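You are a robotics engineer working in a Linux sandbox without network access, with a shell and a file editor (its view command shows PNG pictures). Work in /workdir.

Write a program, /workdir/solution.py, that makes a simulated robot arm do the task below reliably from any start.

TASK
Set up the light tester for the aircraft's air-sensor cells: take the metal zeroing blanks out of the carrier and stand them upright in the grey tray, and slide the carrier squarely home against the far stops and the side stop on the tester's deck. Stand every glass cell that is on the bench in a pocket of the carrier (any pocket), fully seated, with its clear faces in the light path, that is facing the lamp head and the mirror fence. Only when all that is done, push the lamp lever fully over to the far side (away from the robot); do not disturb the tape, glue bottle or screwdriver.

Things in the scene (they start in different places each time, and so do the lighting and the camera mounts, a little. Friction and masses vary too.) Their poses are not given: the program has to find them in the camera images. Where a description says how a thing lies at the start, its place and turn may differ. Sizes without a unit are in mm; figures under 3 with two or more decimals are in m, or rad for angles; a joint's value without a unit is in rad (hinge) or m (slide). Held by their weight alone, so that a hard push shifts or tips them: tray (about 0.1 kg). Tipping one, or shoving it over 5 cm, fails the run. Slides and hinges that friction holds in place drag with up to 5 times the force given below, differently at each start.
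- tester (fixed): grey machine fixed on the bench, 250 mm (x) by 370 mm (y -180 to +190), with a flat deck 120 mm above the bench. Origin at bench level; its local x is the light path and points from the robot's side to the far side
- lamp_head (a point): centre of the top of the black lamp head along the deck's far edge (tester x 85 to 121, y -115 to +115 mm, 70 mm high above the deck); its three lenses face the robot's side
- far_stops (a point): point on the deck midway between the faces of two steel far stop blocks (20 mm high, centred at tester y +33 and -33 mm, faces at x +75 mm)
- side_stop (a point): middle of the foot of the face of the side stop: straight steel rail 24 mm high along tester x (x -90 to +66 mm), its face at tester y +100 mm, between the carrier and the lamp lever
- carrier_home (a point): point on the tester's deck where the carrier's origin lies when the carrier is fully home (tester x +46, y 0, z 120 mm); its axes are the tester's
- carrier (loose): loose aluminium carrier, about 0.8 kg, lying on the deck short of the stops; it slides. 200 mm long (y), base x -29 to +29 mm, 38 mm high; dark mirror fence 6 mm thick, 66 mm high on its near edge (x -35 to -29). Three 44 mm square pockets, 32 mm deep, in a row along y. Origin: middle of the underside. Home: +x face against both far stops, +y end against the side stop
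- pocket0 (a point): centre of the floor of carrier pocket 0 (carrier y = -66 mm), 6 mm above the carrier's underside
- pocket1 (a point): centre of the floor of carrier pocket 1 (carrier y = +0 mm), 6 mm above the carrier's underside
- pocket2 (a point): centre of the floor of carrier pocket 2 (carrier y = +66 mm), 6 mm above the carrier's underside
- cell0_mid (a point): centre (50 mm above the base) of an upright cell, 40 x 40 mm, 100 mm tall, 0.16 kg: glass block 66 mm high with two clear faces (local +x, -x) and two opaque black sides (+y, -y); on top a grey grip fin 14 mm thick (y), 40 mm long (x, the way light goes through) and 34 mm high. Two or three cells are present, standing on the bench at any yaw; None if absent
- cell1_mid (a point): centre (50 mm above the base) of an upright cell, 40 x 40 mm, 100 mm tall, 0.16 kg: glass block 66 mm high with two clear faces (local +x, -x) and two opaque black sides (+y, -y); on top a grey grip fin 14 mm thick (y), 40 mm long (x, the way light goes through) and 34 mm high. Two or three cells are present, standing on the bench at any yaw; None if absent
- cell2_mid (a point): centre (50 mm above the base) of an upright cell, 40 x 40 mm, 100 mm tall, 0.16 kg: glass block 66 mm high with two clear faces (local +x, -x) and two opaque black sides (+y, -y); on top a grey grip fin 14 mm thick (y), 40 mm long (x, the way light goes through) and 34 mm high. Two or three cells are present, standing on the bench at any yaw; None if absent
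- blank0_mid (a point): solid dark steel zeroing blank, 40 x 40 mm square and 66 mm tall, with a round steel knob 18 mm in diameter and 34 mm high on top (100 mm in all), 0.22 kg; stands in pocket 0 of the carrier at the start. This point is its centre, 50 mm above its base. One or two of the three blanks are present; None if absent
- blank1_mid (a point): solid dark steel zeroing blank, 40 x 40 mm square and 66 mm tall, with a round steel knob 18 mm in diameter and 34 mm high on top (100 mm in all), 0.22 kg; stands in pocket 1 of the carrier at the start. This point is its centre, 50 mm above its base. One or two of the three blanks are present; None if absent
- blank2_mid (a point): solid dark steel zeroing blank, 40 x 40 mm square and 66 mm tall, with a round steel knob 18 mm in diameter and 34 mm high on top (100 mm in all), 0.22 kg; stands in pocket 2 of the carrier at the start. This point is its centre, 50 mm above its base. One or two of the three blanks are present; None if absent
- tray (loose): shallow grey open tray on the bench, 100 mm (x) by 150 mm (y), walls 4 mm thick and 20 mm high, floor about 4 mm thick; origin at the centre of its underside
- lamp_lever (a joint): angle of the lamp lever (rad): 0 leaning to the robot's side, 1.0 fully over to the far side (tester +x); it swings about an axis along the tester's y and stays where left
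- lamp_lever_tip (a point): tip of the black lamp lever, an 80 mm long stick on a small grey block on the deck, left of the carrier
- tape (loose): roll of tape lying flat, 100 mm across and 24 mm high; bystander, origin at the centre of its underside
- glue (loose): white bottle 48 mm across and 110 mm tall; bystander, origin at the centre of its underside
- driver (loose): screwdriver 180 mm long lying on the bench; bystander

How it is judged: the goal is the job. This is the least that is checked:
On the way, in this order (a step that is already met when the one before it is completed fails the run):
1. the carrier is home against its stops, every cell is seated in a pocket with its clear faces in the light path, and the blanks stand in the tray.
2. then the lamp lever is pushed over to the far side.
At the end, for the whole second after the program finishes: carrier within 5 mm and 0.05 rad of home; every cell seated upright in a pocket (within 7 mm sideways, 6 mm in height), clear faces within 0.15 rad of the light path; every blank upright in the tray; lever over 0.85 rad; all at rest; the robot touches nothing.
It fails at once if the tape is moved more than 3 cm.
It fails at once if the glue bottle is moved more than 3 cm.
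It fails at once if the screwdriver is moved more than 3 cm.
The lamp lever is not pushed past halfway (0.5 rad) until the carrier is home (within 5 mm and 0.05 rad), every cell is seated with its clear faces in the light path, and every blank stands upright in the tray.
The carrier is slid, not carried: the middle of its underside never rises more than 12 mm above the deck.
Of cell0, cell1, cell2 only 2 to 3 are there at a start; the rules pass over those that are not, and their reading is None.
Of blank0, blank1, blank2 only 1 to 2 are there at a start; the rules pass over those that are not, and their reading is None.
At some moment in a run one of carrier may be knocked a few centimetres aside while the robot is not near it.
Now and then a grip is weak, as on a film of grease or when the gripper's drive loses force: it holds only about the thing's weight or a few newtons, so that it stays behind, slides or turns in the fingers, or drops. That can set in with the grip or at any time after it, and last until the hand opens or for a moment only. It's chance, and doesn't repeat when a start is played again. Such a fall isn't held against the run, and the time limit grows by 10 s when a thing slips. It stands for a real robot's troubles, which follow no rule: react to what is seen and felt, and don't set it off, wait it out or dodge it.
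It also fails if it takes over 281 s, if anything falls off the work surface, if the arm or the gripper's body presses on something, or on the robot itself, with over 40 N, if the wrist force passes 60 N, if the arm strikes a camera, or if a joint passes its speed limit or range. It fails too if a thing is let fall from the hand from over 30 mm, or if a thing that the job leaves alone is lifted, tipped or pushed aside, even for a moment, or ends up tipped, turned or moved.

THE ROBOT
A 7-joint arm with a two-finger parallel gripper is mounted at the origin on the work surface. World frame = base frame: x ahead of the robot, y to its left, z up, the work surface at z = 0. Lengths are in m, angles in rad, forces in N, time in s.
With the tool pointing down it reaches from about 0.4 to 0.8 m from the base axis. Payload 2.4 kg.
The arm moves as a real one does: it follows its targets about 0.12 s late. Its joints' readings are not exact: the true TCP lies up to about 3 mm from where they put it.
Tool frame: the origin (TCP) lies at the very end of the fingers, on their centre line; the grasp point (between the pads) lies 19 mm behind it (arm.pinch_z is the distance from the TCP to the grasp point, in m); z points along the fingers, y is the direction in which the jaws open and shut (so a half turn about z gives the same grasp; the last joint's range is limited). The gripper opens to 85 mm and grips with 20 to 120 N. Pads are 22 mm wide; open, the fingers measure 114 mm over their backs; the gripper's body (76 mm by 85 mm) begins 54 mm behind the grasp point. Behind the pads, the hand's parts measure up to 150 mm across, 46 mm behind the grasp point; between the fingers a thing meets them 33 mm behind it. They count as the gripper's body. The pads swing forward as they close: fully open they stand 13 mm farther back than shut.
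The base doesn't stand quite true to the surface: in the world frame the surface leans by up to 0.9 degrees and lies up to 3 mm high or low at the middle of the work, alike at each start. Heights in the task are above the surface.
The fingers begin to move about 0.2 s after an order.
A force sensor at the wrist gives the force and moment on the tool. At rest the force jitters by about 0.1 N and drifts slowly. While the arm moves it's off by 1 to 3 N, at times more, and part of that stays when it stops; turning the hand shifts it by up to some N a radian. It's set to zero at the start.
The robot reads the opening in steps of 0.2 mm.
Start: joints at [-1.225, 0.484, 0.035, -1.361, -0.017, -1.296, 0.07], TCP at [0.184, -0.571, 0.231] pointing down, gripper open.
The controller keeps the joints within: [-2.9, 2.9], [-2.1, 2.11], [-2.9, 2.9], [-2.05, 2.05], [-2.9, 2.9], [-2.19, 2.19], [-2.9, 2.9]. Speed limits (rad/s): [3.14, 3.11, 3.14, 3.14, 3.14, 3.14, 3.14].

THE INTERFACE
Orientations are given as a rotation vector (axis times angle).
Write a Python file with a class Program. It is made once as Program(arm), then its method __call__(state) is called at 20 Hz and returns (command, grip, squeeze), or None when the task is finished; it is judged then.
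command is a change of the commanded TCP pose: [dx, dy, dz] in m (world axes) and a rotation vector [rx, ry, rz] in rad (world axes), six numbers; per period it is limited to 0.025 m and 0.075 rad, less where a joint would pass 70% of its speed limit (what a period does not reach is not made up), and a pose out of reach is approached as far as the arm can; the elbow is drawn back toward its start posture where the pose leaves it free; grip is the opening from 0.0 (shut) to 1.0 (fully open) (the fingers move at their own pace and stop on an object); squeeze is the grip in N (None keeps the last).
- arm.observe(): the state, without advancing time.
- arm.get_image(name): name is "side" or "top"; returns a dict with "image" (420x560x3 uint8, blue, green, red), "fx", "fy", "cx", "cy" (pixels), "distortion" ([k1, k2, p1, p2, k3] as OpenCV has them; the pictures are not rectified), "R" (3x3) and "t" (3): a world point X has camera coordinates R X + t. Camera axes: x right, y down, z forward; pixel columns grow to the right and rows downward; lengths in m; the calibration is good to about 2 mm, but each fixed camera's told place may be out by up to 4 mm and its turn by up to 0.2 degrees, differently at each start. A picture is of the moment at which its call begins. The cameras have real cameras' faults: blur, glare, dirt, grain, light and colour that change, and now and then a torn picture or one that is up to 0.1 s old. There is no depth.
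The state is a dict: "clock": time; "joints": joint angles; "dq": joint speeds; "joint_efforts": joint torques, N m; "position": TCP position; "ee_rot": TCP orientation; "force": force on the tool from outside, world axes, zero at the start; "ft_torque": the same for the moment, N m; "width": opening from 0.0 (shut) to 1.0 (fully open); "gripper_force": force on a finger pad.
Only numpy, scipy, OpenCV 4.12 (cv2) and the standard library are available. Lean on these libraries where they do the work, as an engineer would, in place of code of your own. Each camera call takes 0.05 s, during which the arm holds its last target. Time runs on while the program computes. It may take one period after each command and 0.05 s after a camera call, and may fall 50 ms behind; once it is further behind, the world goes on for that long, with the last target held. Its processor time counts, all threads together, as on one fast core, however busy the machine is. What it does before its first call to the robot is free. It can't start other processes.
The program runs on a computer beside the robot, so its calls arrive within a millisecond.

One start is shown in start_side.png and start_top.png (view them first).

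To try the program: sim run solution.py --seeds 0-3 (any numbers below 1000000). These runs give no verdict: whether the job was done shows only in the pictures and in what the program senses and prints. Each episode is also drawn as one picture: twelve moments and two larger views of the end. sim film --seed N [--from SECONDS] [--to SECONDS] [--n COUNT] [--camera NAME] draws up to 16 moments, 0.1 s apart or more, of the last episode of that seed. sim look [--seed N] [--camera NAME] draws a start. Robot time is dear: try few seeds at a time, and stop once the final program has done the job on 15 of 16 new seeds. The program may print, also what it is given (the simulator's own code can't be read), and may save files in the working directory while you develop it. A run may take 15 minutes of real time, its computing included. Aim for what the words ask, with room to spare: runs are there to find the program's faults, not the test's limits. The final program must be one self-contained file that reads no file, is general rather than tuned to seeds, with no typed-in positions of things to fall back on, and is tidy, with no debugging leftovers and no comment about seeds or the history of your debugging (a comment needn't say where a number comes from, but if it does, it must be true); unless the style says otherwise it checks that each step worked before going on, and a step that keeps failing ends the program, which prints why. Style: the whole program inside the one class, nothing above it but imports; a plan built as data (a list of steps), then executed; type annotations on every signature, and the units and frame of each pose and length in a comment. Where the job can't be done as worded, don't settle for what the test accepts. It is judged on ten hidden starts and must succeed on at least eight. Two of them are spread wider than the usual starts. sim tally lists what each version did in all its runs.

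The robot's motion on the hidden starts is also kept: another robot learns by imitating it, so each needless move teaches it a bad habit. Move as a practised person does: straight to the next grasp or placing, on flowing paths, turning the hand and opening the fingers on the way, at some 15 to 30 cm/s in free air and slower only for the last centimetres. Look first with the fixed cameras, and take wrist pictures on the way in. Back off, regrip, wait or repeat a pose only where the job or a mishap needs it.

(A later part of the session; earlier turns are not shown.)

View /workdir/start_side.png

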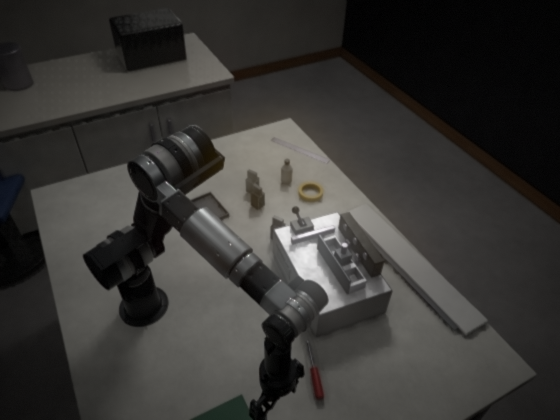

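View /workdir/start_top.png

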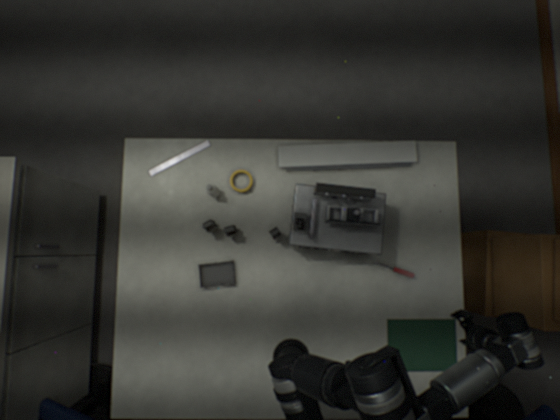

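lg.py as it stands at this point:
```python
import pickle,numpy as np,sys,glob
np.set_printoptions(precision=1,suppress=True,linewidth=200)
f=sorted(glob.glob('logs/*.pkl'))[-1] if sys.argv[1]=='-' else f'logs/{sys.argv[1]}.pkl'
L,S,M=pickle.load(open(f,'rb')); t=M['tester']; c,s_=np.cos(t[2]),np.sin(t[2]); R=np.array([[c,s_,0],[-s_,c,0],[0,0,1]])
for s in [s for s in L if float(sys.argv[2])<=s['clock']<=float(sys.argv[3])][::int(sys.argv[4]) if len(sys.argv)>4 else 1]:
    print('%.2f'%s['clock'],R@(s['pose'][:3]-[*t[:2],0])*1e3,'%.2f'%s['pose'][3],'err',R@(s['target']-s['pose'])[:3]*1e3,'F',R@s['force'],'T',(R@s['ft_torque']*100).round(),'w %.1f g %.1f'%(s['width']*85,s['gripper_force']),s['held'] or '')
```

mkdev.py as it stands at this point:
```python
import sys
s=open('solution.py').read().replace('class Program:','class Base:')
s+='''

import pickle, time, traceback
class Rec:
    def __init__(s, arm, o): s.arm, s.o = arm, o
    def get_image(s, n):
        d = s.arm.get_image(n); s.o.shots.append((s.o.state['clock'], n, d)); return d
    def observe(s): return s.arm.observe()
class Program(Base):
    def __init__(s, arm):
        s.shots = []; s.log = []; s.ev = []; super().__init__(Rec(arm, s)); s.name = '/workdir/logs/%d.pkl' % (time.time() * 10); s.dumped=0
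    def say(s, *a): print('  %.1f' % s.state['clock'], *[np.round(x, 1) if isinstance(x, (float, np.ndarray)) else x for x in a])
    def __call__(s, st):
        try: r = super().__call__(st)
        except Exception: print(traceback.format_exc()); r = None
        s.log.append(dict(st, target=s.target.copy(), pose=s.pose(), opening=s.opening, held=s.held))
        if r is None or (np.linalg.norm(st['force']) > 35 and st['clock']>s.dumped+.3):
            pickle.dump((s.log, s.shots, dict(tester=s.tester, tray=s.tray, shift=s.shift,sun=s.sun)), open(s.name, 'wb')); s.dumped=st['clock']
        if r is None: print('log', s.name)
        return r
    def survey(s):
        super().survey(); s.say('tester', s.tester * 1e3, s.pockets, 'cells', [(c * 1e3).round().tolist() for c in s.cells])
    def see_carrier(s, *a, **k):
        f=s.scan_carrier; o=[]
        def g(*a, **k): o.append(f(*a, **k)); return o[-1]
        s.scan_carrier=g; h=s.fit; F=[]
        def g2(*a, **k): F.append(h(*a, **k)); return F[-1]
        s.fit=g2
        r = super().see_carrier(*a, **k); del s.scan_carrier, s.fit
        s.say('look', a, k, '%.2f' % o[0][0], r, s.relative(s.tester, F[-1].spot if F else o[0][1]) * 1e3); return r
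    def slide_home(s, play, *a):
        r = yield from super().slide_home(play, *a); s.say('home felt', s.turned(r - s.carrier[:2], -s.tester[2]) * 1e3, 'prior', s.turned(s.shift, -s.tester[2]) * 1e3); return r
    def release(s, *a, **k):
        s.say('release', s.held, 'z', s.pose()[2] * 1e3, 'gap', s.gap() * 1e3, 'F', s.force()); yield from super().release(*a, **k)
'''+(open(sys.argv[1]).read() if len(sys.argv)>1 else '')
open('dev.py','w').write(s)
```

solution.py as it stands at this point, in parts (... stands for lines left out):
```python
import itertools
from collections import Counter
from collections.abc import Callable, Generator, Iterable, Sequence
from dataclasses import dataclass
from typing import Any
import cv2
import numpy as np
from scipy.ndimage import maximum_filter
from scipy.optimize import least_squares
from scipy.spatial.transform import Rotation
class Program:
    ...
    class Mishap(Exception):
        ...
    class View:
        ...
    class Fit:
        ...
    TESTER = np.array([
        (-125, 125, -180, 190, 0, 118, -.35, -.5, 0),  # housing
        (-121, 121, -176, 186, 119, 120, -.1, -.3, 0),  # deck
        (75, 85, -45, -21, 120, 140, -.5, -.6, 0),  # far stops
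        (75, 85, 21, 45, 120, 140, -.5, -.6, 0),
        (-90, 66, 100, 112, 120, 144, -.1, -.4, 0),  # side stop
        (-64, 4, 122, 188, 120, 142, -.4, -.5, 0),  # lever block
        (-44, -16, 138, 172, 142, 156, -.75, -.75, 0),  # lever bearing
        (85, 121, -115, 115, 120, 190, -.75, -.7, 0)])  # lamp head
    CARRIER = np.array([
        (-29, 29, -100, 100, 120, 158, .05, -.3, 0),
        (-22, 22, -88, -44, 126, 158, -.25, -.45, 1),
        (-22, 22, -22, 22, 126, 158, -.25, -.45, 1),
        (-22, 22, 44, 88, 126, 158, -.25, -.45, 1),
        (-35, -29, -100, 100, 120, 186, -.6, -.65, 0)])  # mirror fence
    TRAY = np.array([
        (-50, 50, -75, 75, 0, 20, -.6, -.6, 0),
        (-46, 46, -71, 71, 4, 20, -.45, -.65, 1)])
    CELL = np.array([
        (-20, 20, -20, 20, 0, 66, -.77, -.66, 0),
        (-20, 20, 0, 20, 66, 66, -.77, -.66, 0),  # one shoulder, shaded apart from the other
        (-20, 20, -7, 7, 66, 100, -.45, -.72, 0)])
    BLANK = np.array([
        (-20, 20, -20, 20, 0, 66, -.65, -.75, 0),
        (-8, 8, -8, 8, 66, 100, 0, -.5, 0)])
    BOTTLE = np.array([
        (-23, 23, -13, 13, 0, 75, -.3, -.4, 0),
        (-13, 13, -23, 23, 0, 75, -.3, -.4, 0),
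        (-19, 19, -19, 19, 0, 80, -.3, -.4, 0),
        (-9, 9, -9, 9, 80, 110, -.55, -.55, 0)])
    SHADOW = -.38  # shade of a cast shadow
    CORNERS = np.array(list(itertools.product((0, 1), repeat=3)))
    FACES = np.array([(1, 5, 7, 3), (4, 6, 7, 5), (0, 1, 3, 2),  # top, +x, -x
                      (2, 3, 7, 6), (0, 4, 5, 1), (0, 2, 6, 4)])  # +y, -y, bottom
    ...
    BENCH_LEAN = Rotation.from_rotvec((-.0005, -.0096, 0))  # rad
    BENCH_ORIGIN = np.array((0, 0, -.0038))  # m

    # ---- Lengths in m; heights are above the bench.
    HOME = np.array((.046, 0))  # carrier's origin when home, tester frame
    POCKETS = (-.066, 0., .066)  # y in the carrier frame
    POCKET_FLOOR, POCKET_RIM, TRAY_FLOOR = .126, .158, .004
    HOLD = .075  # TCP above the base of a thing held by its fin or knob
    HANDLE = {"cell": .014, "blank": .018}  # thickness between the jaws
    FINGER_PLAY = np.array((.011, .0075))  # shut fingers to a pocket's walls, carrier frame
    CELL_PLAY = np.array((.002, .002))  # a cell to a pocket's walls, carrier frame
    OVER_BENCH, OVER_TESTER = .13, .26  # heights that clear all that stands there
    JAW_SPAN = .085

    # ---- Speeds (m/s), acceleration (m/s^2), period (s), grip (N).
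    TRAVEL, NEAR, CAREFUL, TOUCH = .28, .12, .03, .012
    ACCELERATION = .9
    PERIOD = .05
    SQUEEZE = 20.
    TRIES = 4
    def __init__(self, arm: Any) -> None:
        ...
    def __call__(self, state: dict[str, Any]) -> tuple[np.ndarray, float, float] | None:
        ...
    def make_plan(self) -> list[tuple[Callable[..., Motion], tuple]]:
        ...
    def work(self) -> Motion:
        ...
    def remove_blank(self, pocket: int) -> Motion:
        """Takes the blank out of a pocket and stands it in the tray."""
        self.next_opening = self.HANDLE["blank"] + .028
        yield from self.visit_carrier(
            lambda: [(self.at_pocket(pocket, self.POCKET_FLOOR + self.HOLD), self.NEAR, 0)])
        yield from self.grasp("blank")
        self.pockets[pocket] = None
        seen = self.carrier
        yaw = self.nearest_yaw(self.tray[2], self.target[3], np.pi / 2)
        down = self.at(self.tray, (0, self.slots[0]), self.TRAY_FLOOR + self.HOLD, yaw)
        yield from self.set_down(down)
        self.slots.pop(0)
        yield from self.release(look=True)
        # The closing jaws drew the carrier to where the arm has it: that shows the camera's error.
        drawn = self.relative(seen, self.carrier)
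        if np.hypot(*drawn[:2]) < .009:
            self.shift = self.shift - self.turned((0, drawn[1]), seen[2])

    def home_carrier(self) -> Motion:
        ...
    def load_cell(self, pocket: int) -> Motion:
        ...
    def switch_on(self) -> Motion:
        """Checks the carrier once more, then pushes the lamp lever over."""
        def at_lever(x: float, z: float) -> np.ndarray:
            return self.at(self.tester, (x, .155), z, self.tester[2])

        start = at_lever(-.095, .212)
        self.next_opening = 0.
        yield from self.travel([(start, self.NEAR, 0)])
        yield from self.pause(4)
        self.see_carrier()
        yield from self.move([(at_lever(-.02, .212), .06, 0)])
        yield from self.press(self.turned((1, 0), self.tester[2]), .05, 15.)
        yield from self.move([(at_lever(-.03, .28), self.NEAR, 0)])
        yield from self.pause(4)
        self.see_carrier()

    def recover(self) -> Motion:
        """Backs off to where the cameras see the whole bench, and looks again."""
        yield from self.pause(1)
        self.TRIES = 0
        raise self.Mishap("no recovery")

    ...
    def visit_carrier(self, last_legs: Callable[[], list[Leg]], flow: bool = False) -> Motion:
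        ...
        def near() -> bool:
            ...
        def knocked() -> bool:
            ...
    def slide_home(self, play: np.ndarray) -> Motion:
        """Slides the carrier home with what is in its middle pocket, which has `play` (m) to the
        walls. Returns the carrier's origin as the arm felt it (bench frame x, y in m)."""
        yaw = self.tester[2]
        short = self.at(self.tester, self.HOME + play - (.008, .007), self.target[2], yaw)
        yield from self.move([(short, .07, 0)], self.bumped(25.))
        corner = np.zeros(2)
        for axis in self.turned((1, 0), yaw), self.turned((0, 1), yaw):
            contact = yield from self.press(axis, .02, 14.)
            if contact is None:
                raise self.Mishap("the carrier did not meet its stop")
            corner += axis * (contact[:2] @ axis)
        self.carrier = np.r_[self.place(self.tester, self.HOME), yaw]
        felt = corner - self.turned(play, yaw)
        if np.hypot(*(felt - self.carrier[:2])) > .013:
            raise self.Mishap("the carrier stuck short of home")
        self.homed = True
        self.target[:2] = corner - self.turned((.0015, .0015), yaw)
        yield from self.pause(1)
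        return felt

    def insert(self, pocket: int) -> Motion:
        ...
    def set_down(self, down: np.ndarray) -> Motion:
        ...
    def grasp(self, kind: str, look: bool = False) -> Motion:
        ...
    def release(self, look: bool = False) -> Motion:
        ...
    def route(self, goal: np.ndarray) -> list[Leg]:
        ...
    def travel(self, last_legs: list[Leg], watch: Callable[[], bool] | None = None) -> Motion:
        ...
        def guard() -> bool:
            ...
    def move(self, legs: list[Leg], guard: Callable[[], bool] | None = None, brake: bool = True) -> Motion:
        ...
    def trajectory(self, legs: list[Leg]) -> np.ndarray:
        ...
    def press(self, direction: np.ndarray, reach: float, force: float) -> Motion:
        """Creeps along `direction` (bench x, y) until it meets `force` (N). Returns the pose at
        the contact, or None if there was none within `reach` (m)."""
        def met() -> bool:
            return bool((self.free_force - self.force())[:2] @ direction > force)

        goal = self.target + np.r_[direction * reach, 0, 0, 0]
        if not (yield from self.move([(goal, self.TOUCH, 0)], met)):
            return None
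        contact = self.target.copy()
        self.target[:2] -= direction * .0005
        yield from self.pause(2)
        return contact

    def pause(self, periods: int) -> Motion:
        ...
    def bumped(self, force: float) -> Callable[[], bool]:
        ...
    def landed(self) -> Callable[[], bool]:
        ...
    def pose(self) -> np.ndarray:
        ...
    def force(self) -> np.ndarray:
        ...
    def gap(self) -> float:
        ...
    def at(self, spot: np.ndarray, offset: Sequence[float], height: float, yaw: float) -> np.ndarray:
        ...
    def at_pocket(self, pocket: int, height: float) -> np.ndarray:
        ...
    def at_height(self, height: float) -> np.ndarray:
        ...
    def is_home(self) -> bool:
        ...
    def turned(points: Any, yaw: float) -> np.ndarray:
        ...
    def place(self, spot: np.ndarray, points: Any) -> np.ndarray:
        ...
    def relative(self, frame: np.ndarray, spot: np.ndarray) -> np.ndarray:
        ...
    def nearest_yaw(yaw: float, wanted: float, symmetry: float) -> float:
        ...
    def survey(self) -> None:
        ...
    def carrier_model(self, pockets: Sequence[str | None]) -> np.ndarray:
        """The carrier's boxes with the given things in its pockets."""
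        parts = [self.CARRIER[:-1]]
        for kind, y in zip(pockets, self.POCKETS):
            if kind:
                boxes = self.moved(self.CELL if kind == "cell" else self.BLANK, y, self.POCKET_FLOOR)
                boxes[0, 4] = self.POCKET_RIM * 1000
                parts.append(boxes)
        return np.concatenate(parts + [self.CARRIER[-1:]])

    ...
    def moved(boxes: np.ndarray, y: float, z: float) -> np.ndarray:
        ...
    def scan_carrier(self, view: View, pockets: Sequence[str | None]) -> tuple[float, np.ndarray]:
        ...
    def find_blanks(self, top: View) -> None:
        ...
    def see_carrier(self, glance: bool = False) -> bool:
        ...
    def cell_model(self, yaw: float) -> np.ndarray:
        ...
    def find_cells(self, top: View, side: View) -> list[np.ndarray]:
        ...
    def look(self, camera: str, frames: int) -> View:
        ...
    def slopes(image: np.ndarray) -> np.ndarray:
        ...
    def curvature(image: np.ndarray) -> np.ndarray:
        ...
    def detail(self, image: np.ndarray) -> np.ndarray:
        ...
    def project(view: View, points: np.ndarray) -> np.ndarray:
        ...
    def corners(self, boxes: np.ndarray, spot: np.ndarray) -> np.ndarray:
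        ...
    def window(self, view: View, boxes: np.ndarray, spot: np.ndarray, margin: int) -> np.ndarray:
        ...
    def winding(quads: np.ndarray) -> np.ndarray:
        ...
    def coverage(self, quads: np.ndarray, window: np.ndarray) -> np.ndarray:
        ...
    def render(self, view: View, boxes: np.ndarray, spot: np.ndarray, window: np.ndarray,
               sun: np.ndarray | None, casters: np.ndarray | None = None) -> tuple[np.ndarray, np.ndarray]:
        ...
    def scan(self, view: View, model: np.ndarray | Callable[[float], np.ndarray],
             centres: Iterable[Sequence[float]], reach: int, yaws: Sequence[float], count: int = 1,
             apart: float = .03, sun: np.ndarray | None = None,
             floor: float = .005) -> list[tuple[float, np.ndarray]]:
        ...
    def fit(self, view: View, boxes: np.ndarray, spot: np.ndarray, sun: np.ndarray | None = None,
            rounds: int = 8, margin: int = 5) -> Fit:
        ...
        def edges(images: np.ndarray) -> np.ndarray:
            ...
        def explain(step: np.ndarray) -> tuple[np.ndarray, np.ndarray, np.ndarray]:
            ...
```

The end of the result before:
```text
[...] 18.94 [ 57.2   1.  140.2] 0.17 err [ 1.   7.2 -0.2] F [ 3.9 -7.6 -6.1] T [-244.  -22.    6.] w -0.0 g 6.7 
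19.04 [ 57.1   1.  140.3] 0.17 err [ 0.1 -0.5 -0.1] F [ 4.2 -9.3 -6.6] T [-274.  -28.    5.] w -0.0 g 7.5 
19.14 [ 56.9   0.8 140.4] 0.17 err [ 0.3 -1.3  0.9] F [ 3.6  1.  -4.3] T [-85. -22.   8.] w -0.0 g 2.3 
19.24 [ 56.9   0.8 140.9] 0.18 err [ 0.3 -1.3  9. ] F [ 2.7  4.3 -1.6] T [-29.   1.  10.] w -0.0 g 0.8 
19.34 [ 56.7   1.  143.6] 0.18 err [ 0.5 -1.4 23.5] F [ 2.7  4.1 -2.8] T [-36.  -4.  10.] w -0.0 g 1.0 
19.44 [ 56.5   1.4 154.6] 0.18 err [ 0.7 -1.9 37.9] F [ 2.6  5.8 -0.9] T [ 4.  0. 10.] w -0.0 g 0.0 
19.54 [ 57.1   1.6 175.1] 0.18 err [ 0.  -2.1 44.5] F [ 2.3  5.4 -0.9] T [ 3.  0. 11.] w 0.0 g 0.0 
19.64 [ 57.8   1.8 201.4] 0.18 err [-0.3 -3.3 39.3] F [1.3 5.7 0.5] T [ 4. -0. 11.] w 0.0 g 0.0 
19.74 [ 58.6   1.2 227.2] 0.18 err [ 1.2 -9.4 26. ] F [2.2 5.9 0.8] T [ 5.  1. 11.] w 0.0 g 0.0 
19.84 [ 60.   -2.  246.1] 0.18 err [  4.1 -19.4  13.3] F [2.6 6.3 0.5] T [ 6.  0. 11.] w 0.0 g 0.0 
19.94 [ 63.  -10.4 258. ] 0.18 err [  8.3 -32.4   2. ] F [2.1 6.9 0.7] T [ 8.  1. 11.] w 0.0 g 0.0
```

```bash
cd /workdir; python3 lg.py - 40.2 44 1; sim film --seed 1 --from 19 --to 45 --n 16 --camera side
```

```text
40.24 [-93.8 148.6 215.6] 0.18 err [ 0.5 -0.1 -3.6] F [ 2.9  6.8 -0.1] T [ 3. -1. 11.] w 0.0 g 0.0 
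40.29 [-93.9 148.6 213.4] 0.18 err [ 0.6 -0.1 -1.4] F [ 2.5  6.3 -0.3] T [ 4. -0. 10.] w 0.0 g 0.0 
40.34 [-93.7 148.5 212.6] 0.18 err [ 0.4  0.  -0.6] F [ 2.5  6.2 -0.1] T [ 3. -0. 11.] w 0.0 g 0.0 
40.39 [-93.4 148.5 212.5] 0.18 err [ 1.2  0.1 -0.5] F [2.4 6.3 0.3] T [ 4. -1. 11.] w 0.0 g 0.0 
40.49 [-93.3 148.4 212.5] 0.18 err [ 3.8  0.1 -0.5] F [2.4 6.2 0.3] T [ 3. -1. 11.] w 0.0 g 0.0 
40.54 [-93.3 148.5 212.3] 0.18 err [ 6.8  0.  -0.3] F [2.2 6.3 0.2] T [ 3. -0. 11.] w 0.0 g 0.0 
40.59 [-92.8 148.7 211.9] 0.18 err [ 9.1 -0.1  0.1] F [ 2.   6.2 -0.2] T [ 4.  2. 11.] w 0.0 g 0.0 
40.64 [-90.8 148.4 211.8] 0.18 err [10.1  0.1  0.2] F [ 2.   6.1 -0.1] T [ 4.  1. 11.] w 0.0 g 0.0 
40.69 [-87.9 147.9 211.9] 0.17 err [10.2  0.6  0.1] F [ 2.1  6.1 -0.1] T [ 3. -0. 11.] w 0.0 g 0.0 
40.74 [-86.2 147.8 212. ] 0.17 err [11.3  0.8  0. ] F [-5.6  7.8  8.2] T [ 35. 145.  14.] w 0.0 g 4.6 
40.79 [-85.2 147.8 212.2] 0.17 err [13.2  0.8 -0.2] F [-12.5   8.5  19.2] T [ 45. 264.  16.] w 0.0 g 8.4 
40.84 [-82.9 147.6 212.6] 0.17 err [13.9  1.  -0.6] F [-7.2  8.  10.3] T [ 38. 165.  16.] w 0.0 g 4.8 
40.89 [-78.8 147.3 212.5] 0.17 err [12.7  1.2 -0.5] F [-3.5  7.4  5.8] T [ 17. 105.  14.] w 0.0 g 3.0 
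40.94 [-75.3 147.4 212.2] 0.17 err [12.2  1.2 -0.2] F [-3.1  6.5  5.6] T [13. 95. 12.] w 0.0 g 2.7 
40.99 [-71.9 147.4 212. ] 0.17 err [11.7  1.2 -0. ] F [-2.4  6.6  5. ] T [13. 85. 12.] w 0.0 g 2.4 
41.04 [-68.6 147.4 211.9] 0.17 err [11.3  1.2  0.1] F [-1.7  6.8  4.5] T [10. 77. 12.] w 0.0 g 2.2 
41.09 [-65.4 147.4 211.9] 0.17 err [11.   1.1  0.1] F [-1.6  6.4  4.1] T [ 6. 72. 12.] w 0.0 g 2.1 
41.14 [-62.1 147.5 211.9] 0.17 err [10.7  1.   0.1] F [-1.4  6.   3.9] T [ 2. 67. 11.] w -0.0 g 1.9 
41.19 [-58.9 147.7 212. ] 0.17 err [10.4  0.9  0. ] F [-0.9  5.8  3.5] T [-1. 62. 11.] w -0.0 g 1.8 
41.24 [-55.7 147.8 212. ] 0.18 err [10.1  0.7  0. ] F [-1.   5.7  3.2] T [-3. 59. 11.] w -0.0 g 1.7 
41.29 [-52.6 148.  212. ] 0.18 err [ 9.9  0.6 -0. ] F [-0.3  5.8  3.5] T [-4. 56. 11.] w -0.0 g 1.6 
41.34 [-49.6 148.1 212. ] 0.18 err [ 9.8  0.5 -0. ] F [-0.5  5.6  3.2] T [-5. 54. 11.] w -0.0 g 1.6 
41.39 [-46.6 148.2 212. ] 0.18 err [ 9.7  0.4 -0. ] F [-0.8  5.7  3.3] T [-5. 52. 10.] w -0.0 g 1.5 
41.44 [-43.6 148.3 212. ] 0.18 err [ 9.7  0.3 -0. ] F [-0.7  5.5  3.5] T [-7. 50. 11.] w -0.0 g 1.5 
41.49 [-40.6 148.3 212. ] 0.18 err [ 9.6  0.2 -0. ] F [-0.4  5.2  2.9] T [-12.  48.  10.] w -0.0 g 1.4 
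41.54 [-37.6 148.3 212. ] 0.18 err [ 9.6  0.2 -0. ] F [-0.6  4.9  2.8] T [-17.  47.  10.] w -0.0 g 1.4 
41.59 [-34.8 148.4 212. ] 0.18 err [9.6 0.2 0. ] F [-0.4  4.6  1.3] T [-23.  49.   9.] w -0.0 g 1.4 
41.64 [-32.  148.4 211.8] 0.18 err [9.8 0.1 0.2] F [-0.6  4.2 -0.7] T [-31.  51.   9.] w -0.0 g 1.4 
41.69 [-29.3 148.5 211.6] 0.18 err [9.8 0.1 0.4] F [-1.   4.2 -1.9] T [-41.  59.   8.] w -0.0 g 1.5 
41.74 [-26.6 148.5 211.4] 0.18 err [8.3 0.  0.6] F [-1.   4.1 -2.3] T [-34.  64.   9.] w -0.0 g 1.7 
41.79 [-23.9 148.7 211.2] 0.18 err [ 5.8 -0.1  0.8] F [-1.2  4.7 -2.7] T [-25.  69.   9.] w -0.0 g 1.8 
41.84 [-21.3 148.9 211.1] 0.18 err [ 3.6 -0.3  0.9] F [-0.9  4.8 -3.1] T [-20.  68.  10.] w -0.0 g 1.8 
41.89 [-19.6 149.  211.1] 0.18 err [ 2.1 -0.5  0.9] F [-1.   4.9 -2.8] T [-17.  68.  10.] w -0.0 g 1.8 
41.94 [-18.7 149.1 211.2] 0.18 err [ 1.8 -0.6  0.8] F [-0.9  5.5 -2.8] T [-13.  69.  10.] w -0.0 g 1.8 
41.99 [-18.3 149.2 211.4] 0.18 err [ 1.9 -0.6  0.6] F [-1.1  5.8 -2.7] T [-7. 70. 11.] w 0.0 g 1.8 
42.04 [-17.9 149.2 211.6] 0.18 err [ 2.2 -0.6  0.4] F [-1.2  6.  -2.4] T [-4. 70. 11.] w 0.0 g 1.7 
42.09 [-17.3 149.2 211.9] 0.18 err [ 2.2 -0.6  0.1] F [-1.3  6.  -2.1] T [-0. 69. 11.] w 0.0 g 1.6 
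42.14 [-16.6 149.2 212.1] 0.18 err [ 2.1 -0.6 -0.1] F [-1.2  6.2 -1.8] T [ 3. 68. 11.] w 0.0 g 1.6 
42.19 [-15.9 149.1 212.2] 0.18 err [ 2.  -0.5 -0.2] F [-1.   6.2 -1.6] T [ 7. 66. 11.] w 0.0 g 1.5 
42.24 [-15.3 149.  212.2] 0.18 err [ 1.9 -0.5 -0.2] F [-1.1  6.5 -1.5] T [10. 65. 12.] w 0.0 g 1.4 
42.29 [-14.6 149.  212.2] 0.18 err [ 1.9 -0.4 -0.2] F [-1.   6.4 -1.2] T [12. 65. 12.] w 0.0 g 1.4 
42.34 [-14.  148.9 212.2] 0.18 err [ 1.9 -0.4 -0.2] F [-0.8  6.7 -1.3] T [14. 64. 12.] w 0.0 g 1.4 
42.39 [-13.5 148.9 212.2] 0.18 err [ 1.9 -0.3 -0.2] F [-0.9  6.9 -1.2] T [16. 63. 12.] w 0.0 g 1.4 
42.44 [-13.3 148.8 212.1] 0.18 err [ 2.3 -0.3 -0.1] F [-2.9  7.2 -0.6] T [22. 98. 13.] w 0.0 g 2.3 
42.49 [-13.2 148.8 212. ] 0.18 err [ 2.8 -0.3 -0. ] F [-4.3  7.4  0.4] T [ 29. 125.  14.] w 0.0 g 3.3 
42.54 [-13.1 148.8 212. ] 0.18 err [ 3.3 -0.3  0. ] F [-5.7  7.9  1.4] T [ 32. 152.  13.] w 0.0 g 4.1 
42.59 [-13.  148.8 211.9] 0.18 err [ 3.8 -0.3  0.1] F [-7.2  8.1  2.1] T [ 36. 178.  14.] w 0.0 g 4.9 
42.64 [-12.9 148.8 211.9] 0.18 err [ 4.4 -0.2  0.1] F [-8.7  8.2  2.8] T [ 41. 206.  14.] w 0.0 g 5.7 
42.69 [-12.8 148.8 211.9] 0.18 err [ 4.9 -0.2  0.1] F [-10.2   8.5   3.8] T [ 46. 233.  14.] w 0.0 g 6.5 
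42.74 [-12.8 148.8 211.9] 0.18 err [ 5.4 -0.2  0.1] F [-11.7   8.8   4.6] T [ 51. 260.  15.] w 0.0 g 7.3 
42.79 [-12.7 148.8 211.9] 0.18 err [-0.5 -0.   0. ] F [-13.3   8.8   5.2] T [ 56. 288.  15.] w 0.0 g 8.1 
42.84 [-12.6 148.8 211.8] 0.18 err [-0.6  0.   0. ] F [-14.2   9.    6.5] T [ 59. 310.  16.] w 0.0 g 8.9 
42.89 [-12.8 148.9 211.8] 0.18 err [-0.6 -0.1  1. ] F [-10.9   7.2   5.3] T [ 22. 242.  13.] w 0.0 g 7.0 
42.94 [-13.  149.  211.9] 0.18 err [-1.1 -0.2  4. ] F [-7.4  5.8  3.3] T [ -3. 179.  11.] w 0.0 g 5.1 
42.99 [-13.1 149.  212.1] 0.18 err [-2.1 -0.3  8.7] F [-4.   5.3 -0.9] T [-10. 119.  11.] w 0.0 g 2.9 
43.04 [-13.1 149.1 213. ] 0.18 err [-3.3 -0.3 13.4] F [-0.4  5.6 -1.1] T [-2. 59. 11.] w 0.0 g 1.3 
43.09 [-13.  149.2 215. ] 0.18 err [-4.7 -0.5 17. ] F [ 2.6  6.2 -0.7] T [ 3. -3. 11.] w 0.0 g 0.0 
43.14 [-13.8 149.5 218.8] 0.18 err [-5.1 -0.8 18.7] F [ 2.3  6.4 -0.4] T [ 4. -2. 11.] w 0.0 g 0.0 
43.19 [-15.  149.5 224.1] 0.18 err [-5.1 -0.8 19. ] F [ 2.4  6.6 -0.2] T [ 4. -1. 11.] w 0.0 g 0.0 
43.24 [-16.2 149.2 230.1] 0.18 err [-5.2 -0.6 18.6] F [ 2.2  6.2 -0.2] T [ 3. -1. 11.] w 0.0 g 0.0 
43.29 [-17.5 149.  236.1] 0.18 err [-5.1 -0.4 18.2] F [2.5 6.5 0.1] T [ 3. -0. 11.] w 0.0 g 0.0 
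43.34 [-18.9 149.  242. ] 0.18 err [-5.  -0.4 17.9] F [2.  6.2 0.2] T [ 3. -0. 11.] w 0.0 g 0.0 
43.39 [-20.3 149.  247.7] 0.18 err [-4.9 -0.4 17.8] F [2.  5.6 0.4] T [ 3. -0. 11.] w 0.0 g 0.0 
43.44 [-21.6 149.1 253.3] 0.18 err [-4.7 -0.6 17.8] F [2.3 6.3 0.1] T [ 4. -1. 11.] w 0.0 g 0.0 
43.49 [-23.  149.3 258.8] 0.18 err [-4.5 -0.7 17.2] F [2.4 6.2 0.5] T [ 3. -1. 11.] w 0.0 g 0.0 
43.54 [-24.2 149.5 264.3] 0.18 err [-3.9 -0.9 14.7] F [1.6 6.6 0.2] T [ 4. -0. 11.] w 0.0 g 0.0 
43.59 [-25.4 149.6 269.6] 0.18 err [-2.9 -1.  10.4] F [1.9 6.2 0.7] T [ 3.  0. 11.] w 0.0 g 0.0 
43.64 [-26.3 149.6 274.4] 0.18 err [-2.1 -1.1  5.6] F [2.5 5.9 1. ] T [ 3.  1. 10.] w 0.0 g 0.0 
43.69 [-26.9 149.4 277.9] 0.18 err [-1.5 -0.9  2.1] F [2.2 5.7 0.8] T [ 4.  0. 11.] w 0.0 g 0.0 
43.74 [-27.3 149.2 279.7] 0.18 err [-1.  -0.6  0.3] F [2.2 6.1 0.7] T [ 3. -0. 11.] w 0.0 g 0.0 
43.79 [-27.7 149.1 280.2] 0.18 err [-0.6 -0.5 -0.2] F [2.7 6.1 0.3] T [ 3. -0. 11.] w 0.0 g 0.0 
43.84 [-28.1 149.  280.2] 0.18 err [-0.3 -0.5 -0.2] F [2.6 6.2 0.1] T [ 3. -0. 11.] w 0.0 g 0.0 
picture: /workdir/pics/part_0_1.png
```

View /workdir/pics/part_0_1.png

View /workdir/pics/film_51_1.png

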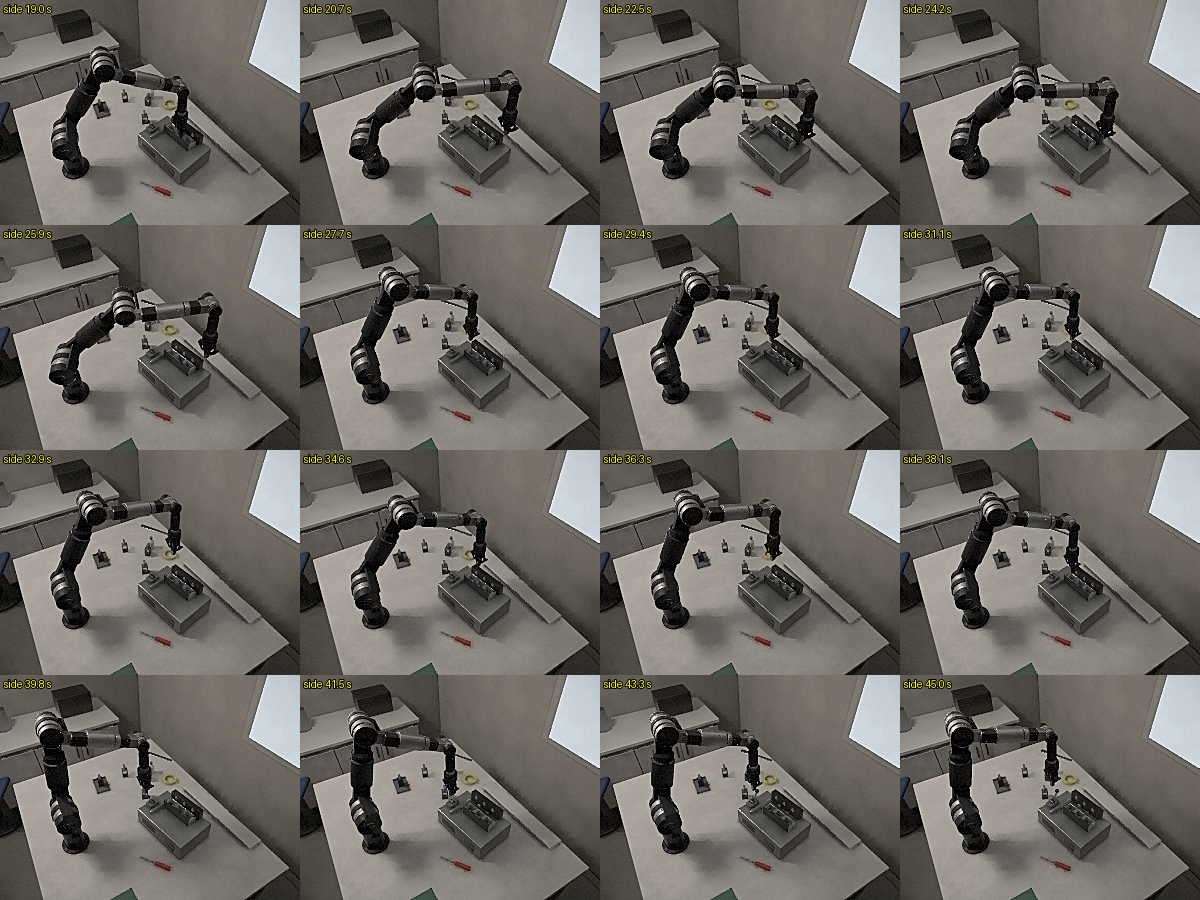

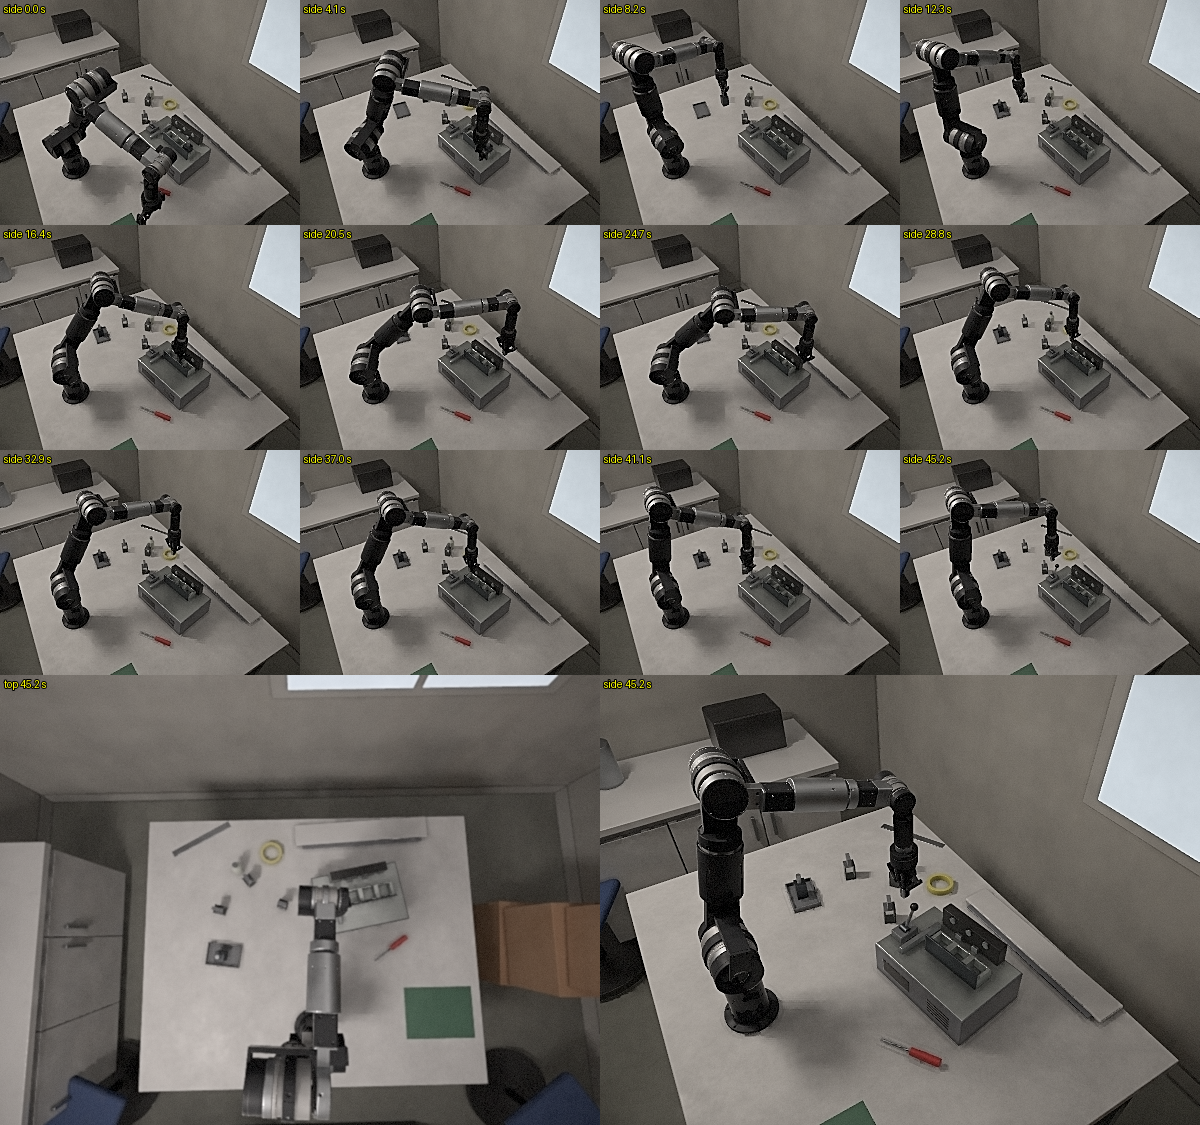

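```bash
cd /workdir; python3 - <<'E'
s=open('solution.py').read()
s=s.replace("(.011, .0075)","(.011, .0088)")
s=s.replace("self.turned((0, drawn[1]), seen[2])","self.turned((0, drawn[1] + np.clip(drawn[1], -.002, .002)), seen[2])")
s=s.replace("self.press(axis, .02, 14.)","self.press(axis, .022, 9.)").replace("self.move([(goal, self.TOUCH, 0)], met)","self.move([(goal, .02, 0)], met)")
a=s.index("        def at_lever(");b=s.index("    def recover(")
s=s[:a]+'''        def behind_ball(angle: float, gap: float = 0.) -> np.ndarray:
            """The pose with the fingers' side `gap` (m) short of the ball at a lever angle (rad)."""
            x, z = self.LEVER_PIVOT[[0, 2]] + .08 * np.array((np.sin(angle - .5), np.cos(angle - .5)))
            return self.at(self.tester, (x - .022 - gap, self.LEVER_PIVOT[1]), z - .014, self.tester[2])

        self.next_opening = 0.
        yield from self.travel([(behind_ball(0, .011), self.NEAR, 0)])
        self.see_carrier()
        arc = [(behind_ball(angle), .04 if angle < .1 else .08, .005) for angle in (0, .05, .3, .5, .7, .9)]
        yield from self.move(arc, self.bumped(35.))
        end = yield from self.press(self.turned((1, 0), self.tester[2]), .025, 12.)
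        print('lever', None if end is None else self.relative(self.tester, np.r_[end[:2] - self.shift, 0]))
        yield from self.move([(behind_ball(1, .012), self.NEAR, .01),
                              (behind_ball(1, .02) + (0, 0, .06, 0, 0), self.NEAR, 0)])
        yield from self.pause(3)
        self.see_carrier()

'''+s[b:]
s=s.replace("    JAW_SPAN = .085\n","    LEVER_PIVOT = np.array((-.03, .155, .155))  # tester frame\n    JAW_SPAN = .085\n")
s=s.replace("for kind, y in zip(pockets, self.POCKETS):","for kind, y in zip(pockets[::-1], self.POCKETS[::-1]):")
open('solution.py','w').write(s)
s=open('mkdev.py').read()
s=s.replace("        r = super().see_carrier(*a, **k);","        if not k.get('glance'): s.arm.get_image('side')\n        r = super().see_carrier(*a, **k);")
open('mkdev.py','w').write(s)
E
python3 mkdev.py; sim run dev.py --seeds 0-3
```

```text
seed 0: ran (55.9 s, 2.25 s of it while the program computed)
  peaks (forces smoothed over 0.04 s; joint_speed as a share of its limit): {'wrist_N': 21.7, 'joint_speed': 0.27}
  printed:
      0.0 tester [ 502.5  -91.5 -195.4] [None, 'blank', 'blank'] cells [[473.0, 432.0, 1079.0], [415.0, 177.0, 2612.0], [626.0, 184.0, 1023.0]]
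      4.0 look () {'glance': True} 0.73 False [ 14.8 -27.4  80. ]
      10.4 release blank z 79.4 gap 16.9 F [-9.3 -5.3  7.6]
      10.4 look () {} 0.74 True [ 14.  -25.9  73.7]
      12.4 look () {'glance': True} 0.76 False [ 14.8 -27.4  80. ]
      18.1 release blank z 78.9 gap 16.9 F [-9.5 -5.4 10.4]
      18.2 look () {} 0.71 True [ 13.8 -25.5  76.1]
      20.0 look () {'glance': True} 0.78 False [ 14.4 -23.6  80. ]
      24.4 home felt [-5.  -3.6] prior [ 0.2 -2.3]
      27.9 look () {} 0.59 False [46.3  1.1  2.9]
      30.2 look () {'glance': True} 0.60 False [48.7  2.   0. ]
      33.6 release cell z 200.8 gap 13.5 F [-8.3 -2.1  8.6]
      36.7 look () {} 0.51 False [46.7  0.8 11.5]
      38.6 look () {'glance': True} 0.54 False [47.8  1.4  0. ]
      41.5 release cell z 201.7 gap 13.5 F [-8.2 -1.7  8.1]
      44.2 look () {} 0.60 False [48.3  1.  -0.7]
      45.8 look () {'glance': True} 0.53 False [51.5  2.1  0. ]
      49.2 release cell z 201.5 gap 13.5 F [-7.7 -2.1  5.5]
      51.2 look () {} 0.58 True [50.3 -9.2 -6.8]
    lever [-0.01301183  0.15475624  0.19544217]
      54.4 look () {} 0.58 False [50.2 -9.4 -1.1]
    Done: blanks in the tray, cells seated, carrier home, lamp on.
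    log /workdir/logs/17992222795.pkl
seed 1: ran (23.22 s, 2.23 s of it while the program computed)
  peaks (forces smoothed over 0.04 s; joint_speed as a share of its limit): {'wrist_N': 14.24, 'joint_speed': 0.23}
  printed:
      0.0 tester [ 546.2 -206.   176.3] ['blank', None, None] cells [[533.0, 124.0, 1145.0], [645.0, 273.0, 675.0], [515.0, 404.0, 1330.0]]
      3.9 look () {'glance': True} 0.66 False [  1.5 -42.2   0. ]
      10.8 release blank z 79.3 gap 17.1 F [1.1 3.9 6.4]
      10.9 look () {} 0.70 True [  0.2 -37.3 -11.5]
      13.2 look () {'glance': True} 0.72 False [ -1.5 -37.7   0. ]
      18.2 home felt [ 1.7 -7.8] prior [-0.1 -6.6]
      21.0 look () {} 0.57 False [45.5  0.9 -0.3]
    21.9 s, load_cell[0]: the cell slipped out of the fingers
    21.9 s, survey: no recovery
    Stopping: survey failed 0 times.
    log /workdir/logs/17992222795.pkl
seed 2: ran (32.13 s, 2.18 s of it while the program computed)
  peaks (forces smoothed over 0.04 s; joint_speed as a share of its limit): {'wrist_N': 15.33, 'joint_speed': 0.2}
  printed:
      0.0 tester [ 575.5 -227.5 -164.8] ['blank', None, None] cells [[599.0, 227.0, 1283.0], [552.0, 372.0, 1587.0]]
      3.8 look () {'glance': True} 0.49 False [  11.   -24.4 -160. ]
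      10.5 release blank z 79.0 gap 16.9 F [-2.5  0.1 10.7]
      10.5 look () {} 0.53 True [   8.2  -22.2 -133.1]
      12.8 look () {'glance': True} 0.54 False [  10.4  -20.3 -160. ]
      17.9 home felt [-3.1  6.7] prior [-0.2 -1.4]
      21.2 look () {} 0.45 True [47.3 10.   6.7]
      23.4 look () {'glance': True} 0.44 False [47.5 10.1  4.1]
    rim 2 6.730736763269074e-05 [-1.21777892 -0.14451998  5.78871573] [-0.01210935  0.03759834]
    rim 2 -1.8215439914703868e-05 [-1.42200785  0.66642111 11.40593863] [-0.00090832  0.01784896]
    rim 2 2.4835775197518117e-05 [-0.45076016  0.87998864  6.42524215] [-0.00941043 -0.00549157]
    rim 2 -6.314485560654504e-05 [-0.94494642  0.96814795 10.58371921] [-0.0104054   0.00963184]
    rim 2 -8.001370197840973e-05 [-1.09302687  1.07741033 10.60710265] [-0.00832405  0.00990918]
    rim 2 -4.1049296783141065e-05 [-1.84154571  0.90623474  9.70063672] [0.01405116 0.01026279]
    rim 2 -8.9231329156364e-05 [-0.72231339  0.6288383   8.56907261] [-0.00482247  0.00782301]
    30.8 s, load_cell[2]: the cell does not go into its pocket
    30.8 s, survey: no recovery
    Stopping: survey failed 0 times.
    log /workdir/logs/17992222796.pkl
seed 3: ran (47.18 s, 2.27 s of it while the program computed)
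  peaks (forces smoothed over 0.04 s; joint_speed as a share of its limit): {'wrist_N': 16.93, 'joint_speed': 0.41}
  printed:
      0.0 tester [512.4 -42.   35. ] ['blank', None, None] cells [[560.0, 304.0, 1815.0], [633.0, 256.0, 351.0], [392.0, 213.0, 1985.0]]
      4.2 look () {'glance': True} 0.66 False [ -7.8 -41.4 -80. ]
      10.5 release blank z 79.6 gap 16.9 F [-3.9 -0.4  6.7]
      10.5 look () {} 0.72 True [  -6.5  -40.5 -101.8]
      12.4 look () {'glance': True} 0.71 False [ -8.  -41.6 -80. ]
      17.4 home felt [-1.   0.5] prior [-0.  -0.3]
      20.4 look () {} 0.43 False [46.3  1.3 -2.7]
      22.1 look () {'glance': True} 0.43 False [47.6  0.4  0. ]
      25.6 release cell z 200.9 gap 13.5 F [-2.2 -0.1  6.9]
      28.5 look () {} 0.42 True [ 43.9   0.5 -49.5]
      30.1 look () {'glance': True} 0.39 True [48.5  0.3 41.6]
      33.2 release cell z 201.3 gap 13.5 F [-6.3 -0.1  8.2]
      36.1 look () {} 0.45 True [ 41.7   0.1 -16.4]
      37.9 look () {'glance': True} 0.45 False [ 41.7   0.2 -16.3]
    rim 1 0.0005217674841994369 [-2.24527801  0.5602349  12.5246864 ] [0.00652433 0.0105677 ]
    rim 1 0.0005675596738520527 [-1.07152372  0.62670381  6.40396919] [ 0.00280374 -0.00216151]
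    rim 1 0.000508353425575786 [-1.37362069  0.46841426  8.29059829] [0.0140272  0.01311724]
    rim 1 0.00046537244542116385 [-0.81371377  0.68288394 10.94892018] [-0.00048965  0.00834734]
    rim 1 0.0005056395783787637 [-1.0636304   0.47091035  6.57663058] [0.01174724 0.01454666]
    rim 1 0.00046146716779860153 [-1.32012829  0.76277147 10.17102527] [0.01627482 0.01074911]
    rim 1 0.0004465950314677669 [-1.01612357  1.8602584  10.69967382] [ 0.0054829  -0.00137347]
    45.8 s, load_cell[1]: the cell does not go into its pocket
    45.9 s, survey: no recovery
    Stopping: survey failed 0 times.
    log /workdir/logs/17992222795.pkl
seed 0 drawn, picture: /workdir/pics/film_55_0.png
seed 1 drawn, picture: /workdir/pics/film_55_1.png
seed 2 drawn, picture: /workdir/pics/film_55_2.png
seed 3 drawn, picture: /workdir/pics/film_55_3.png
4 run
```

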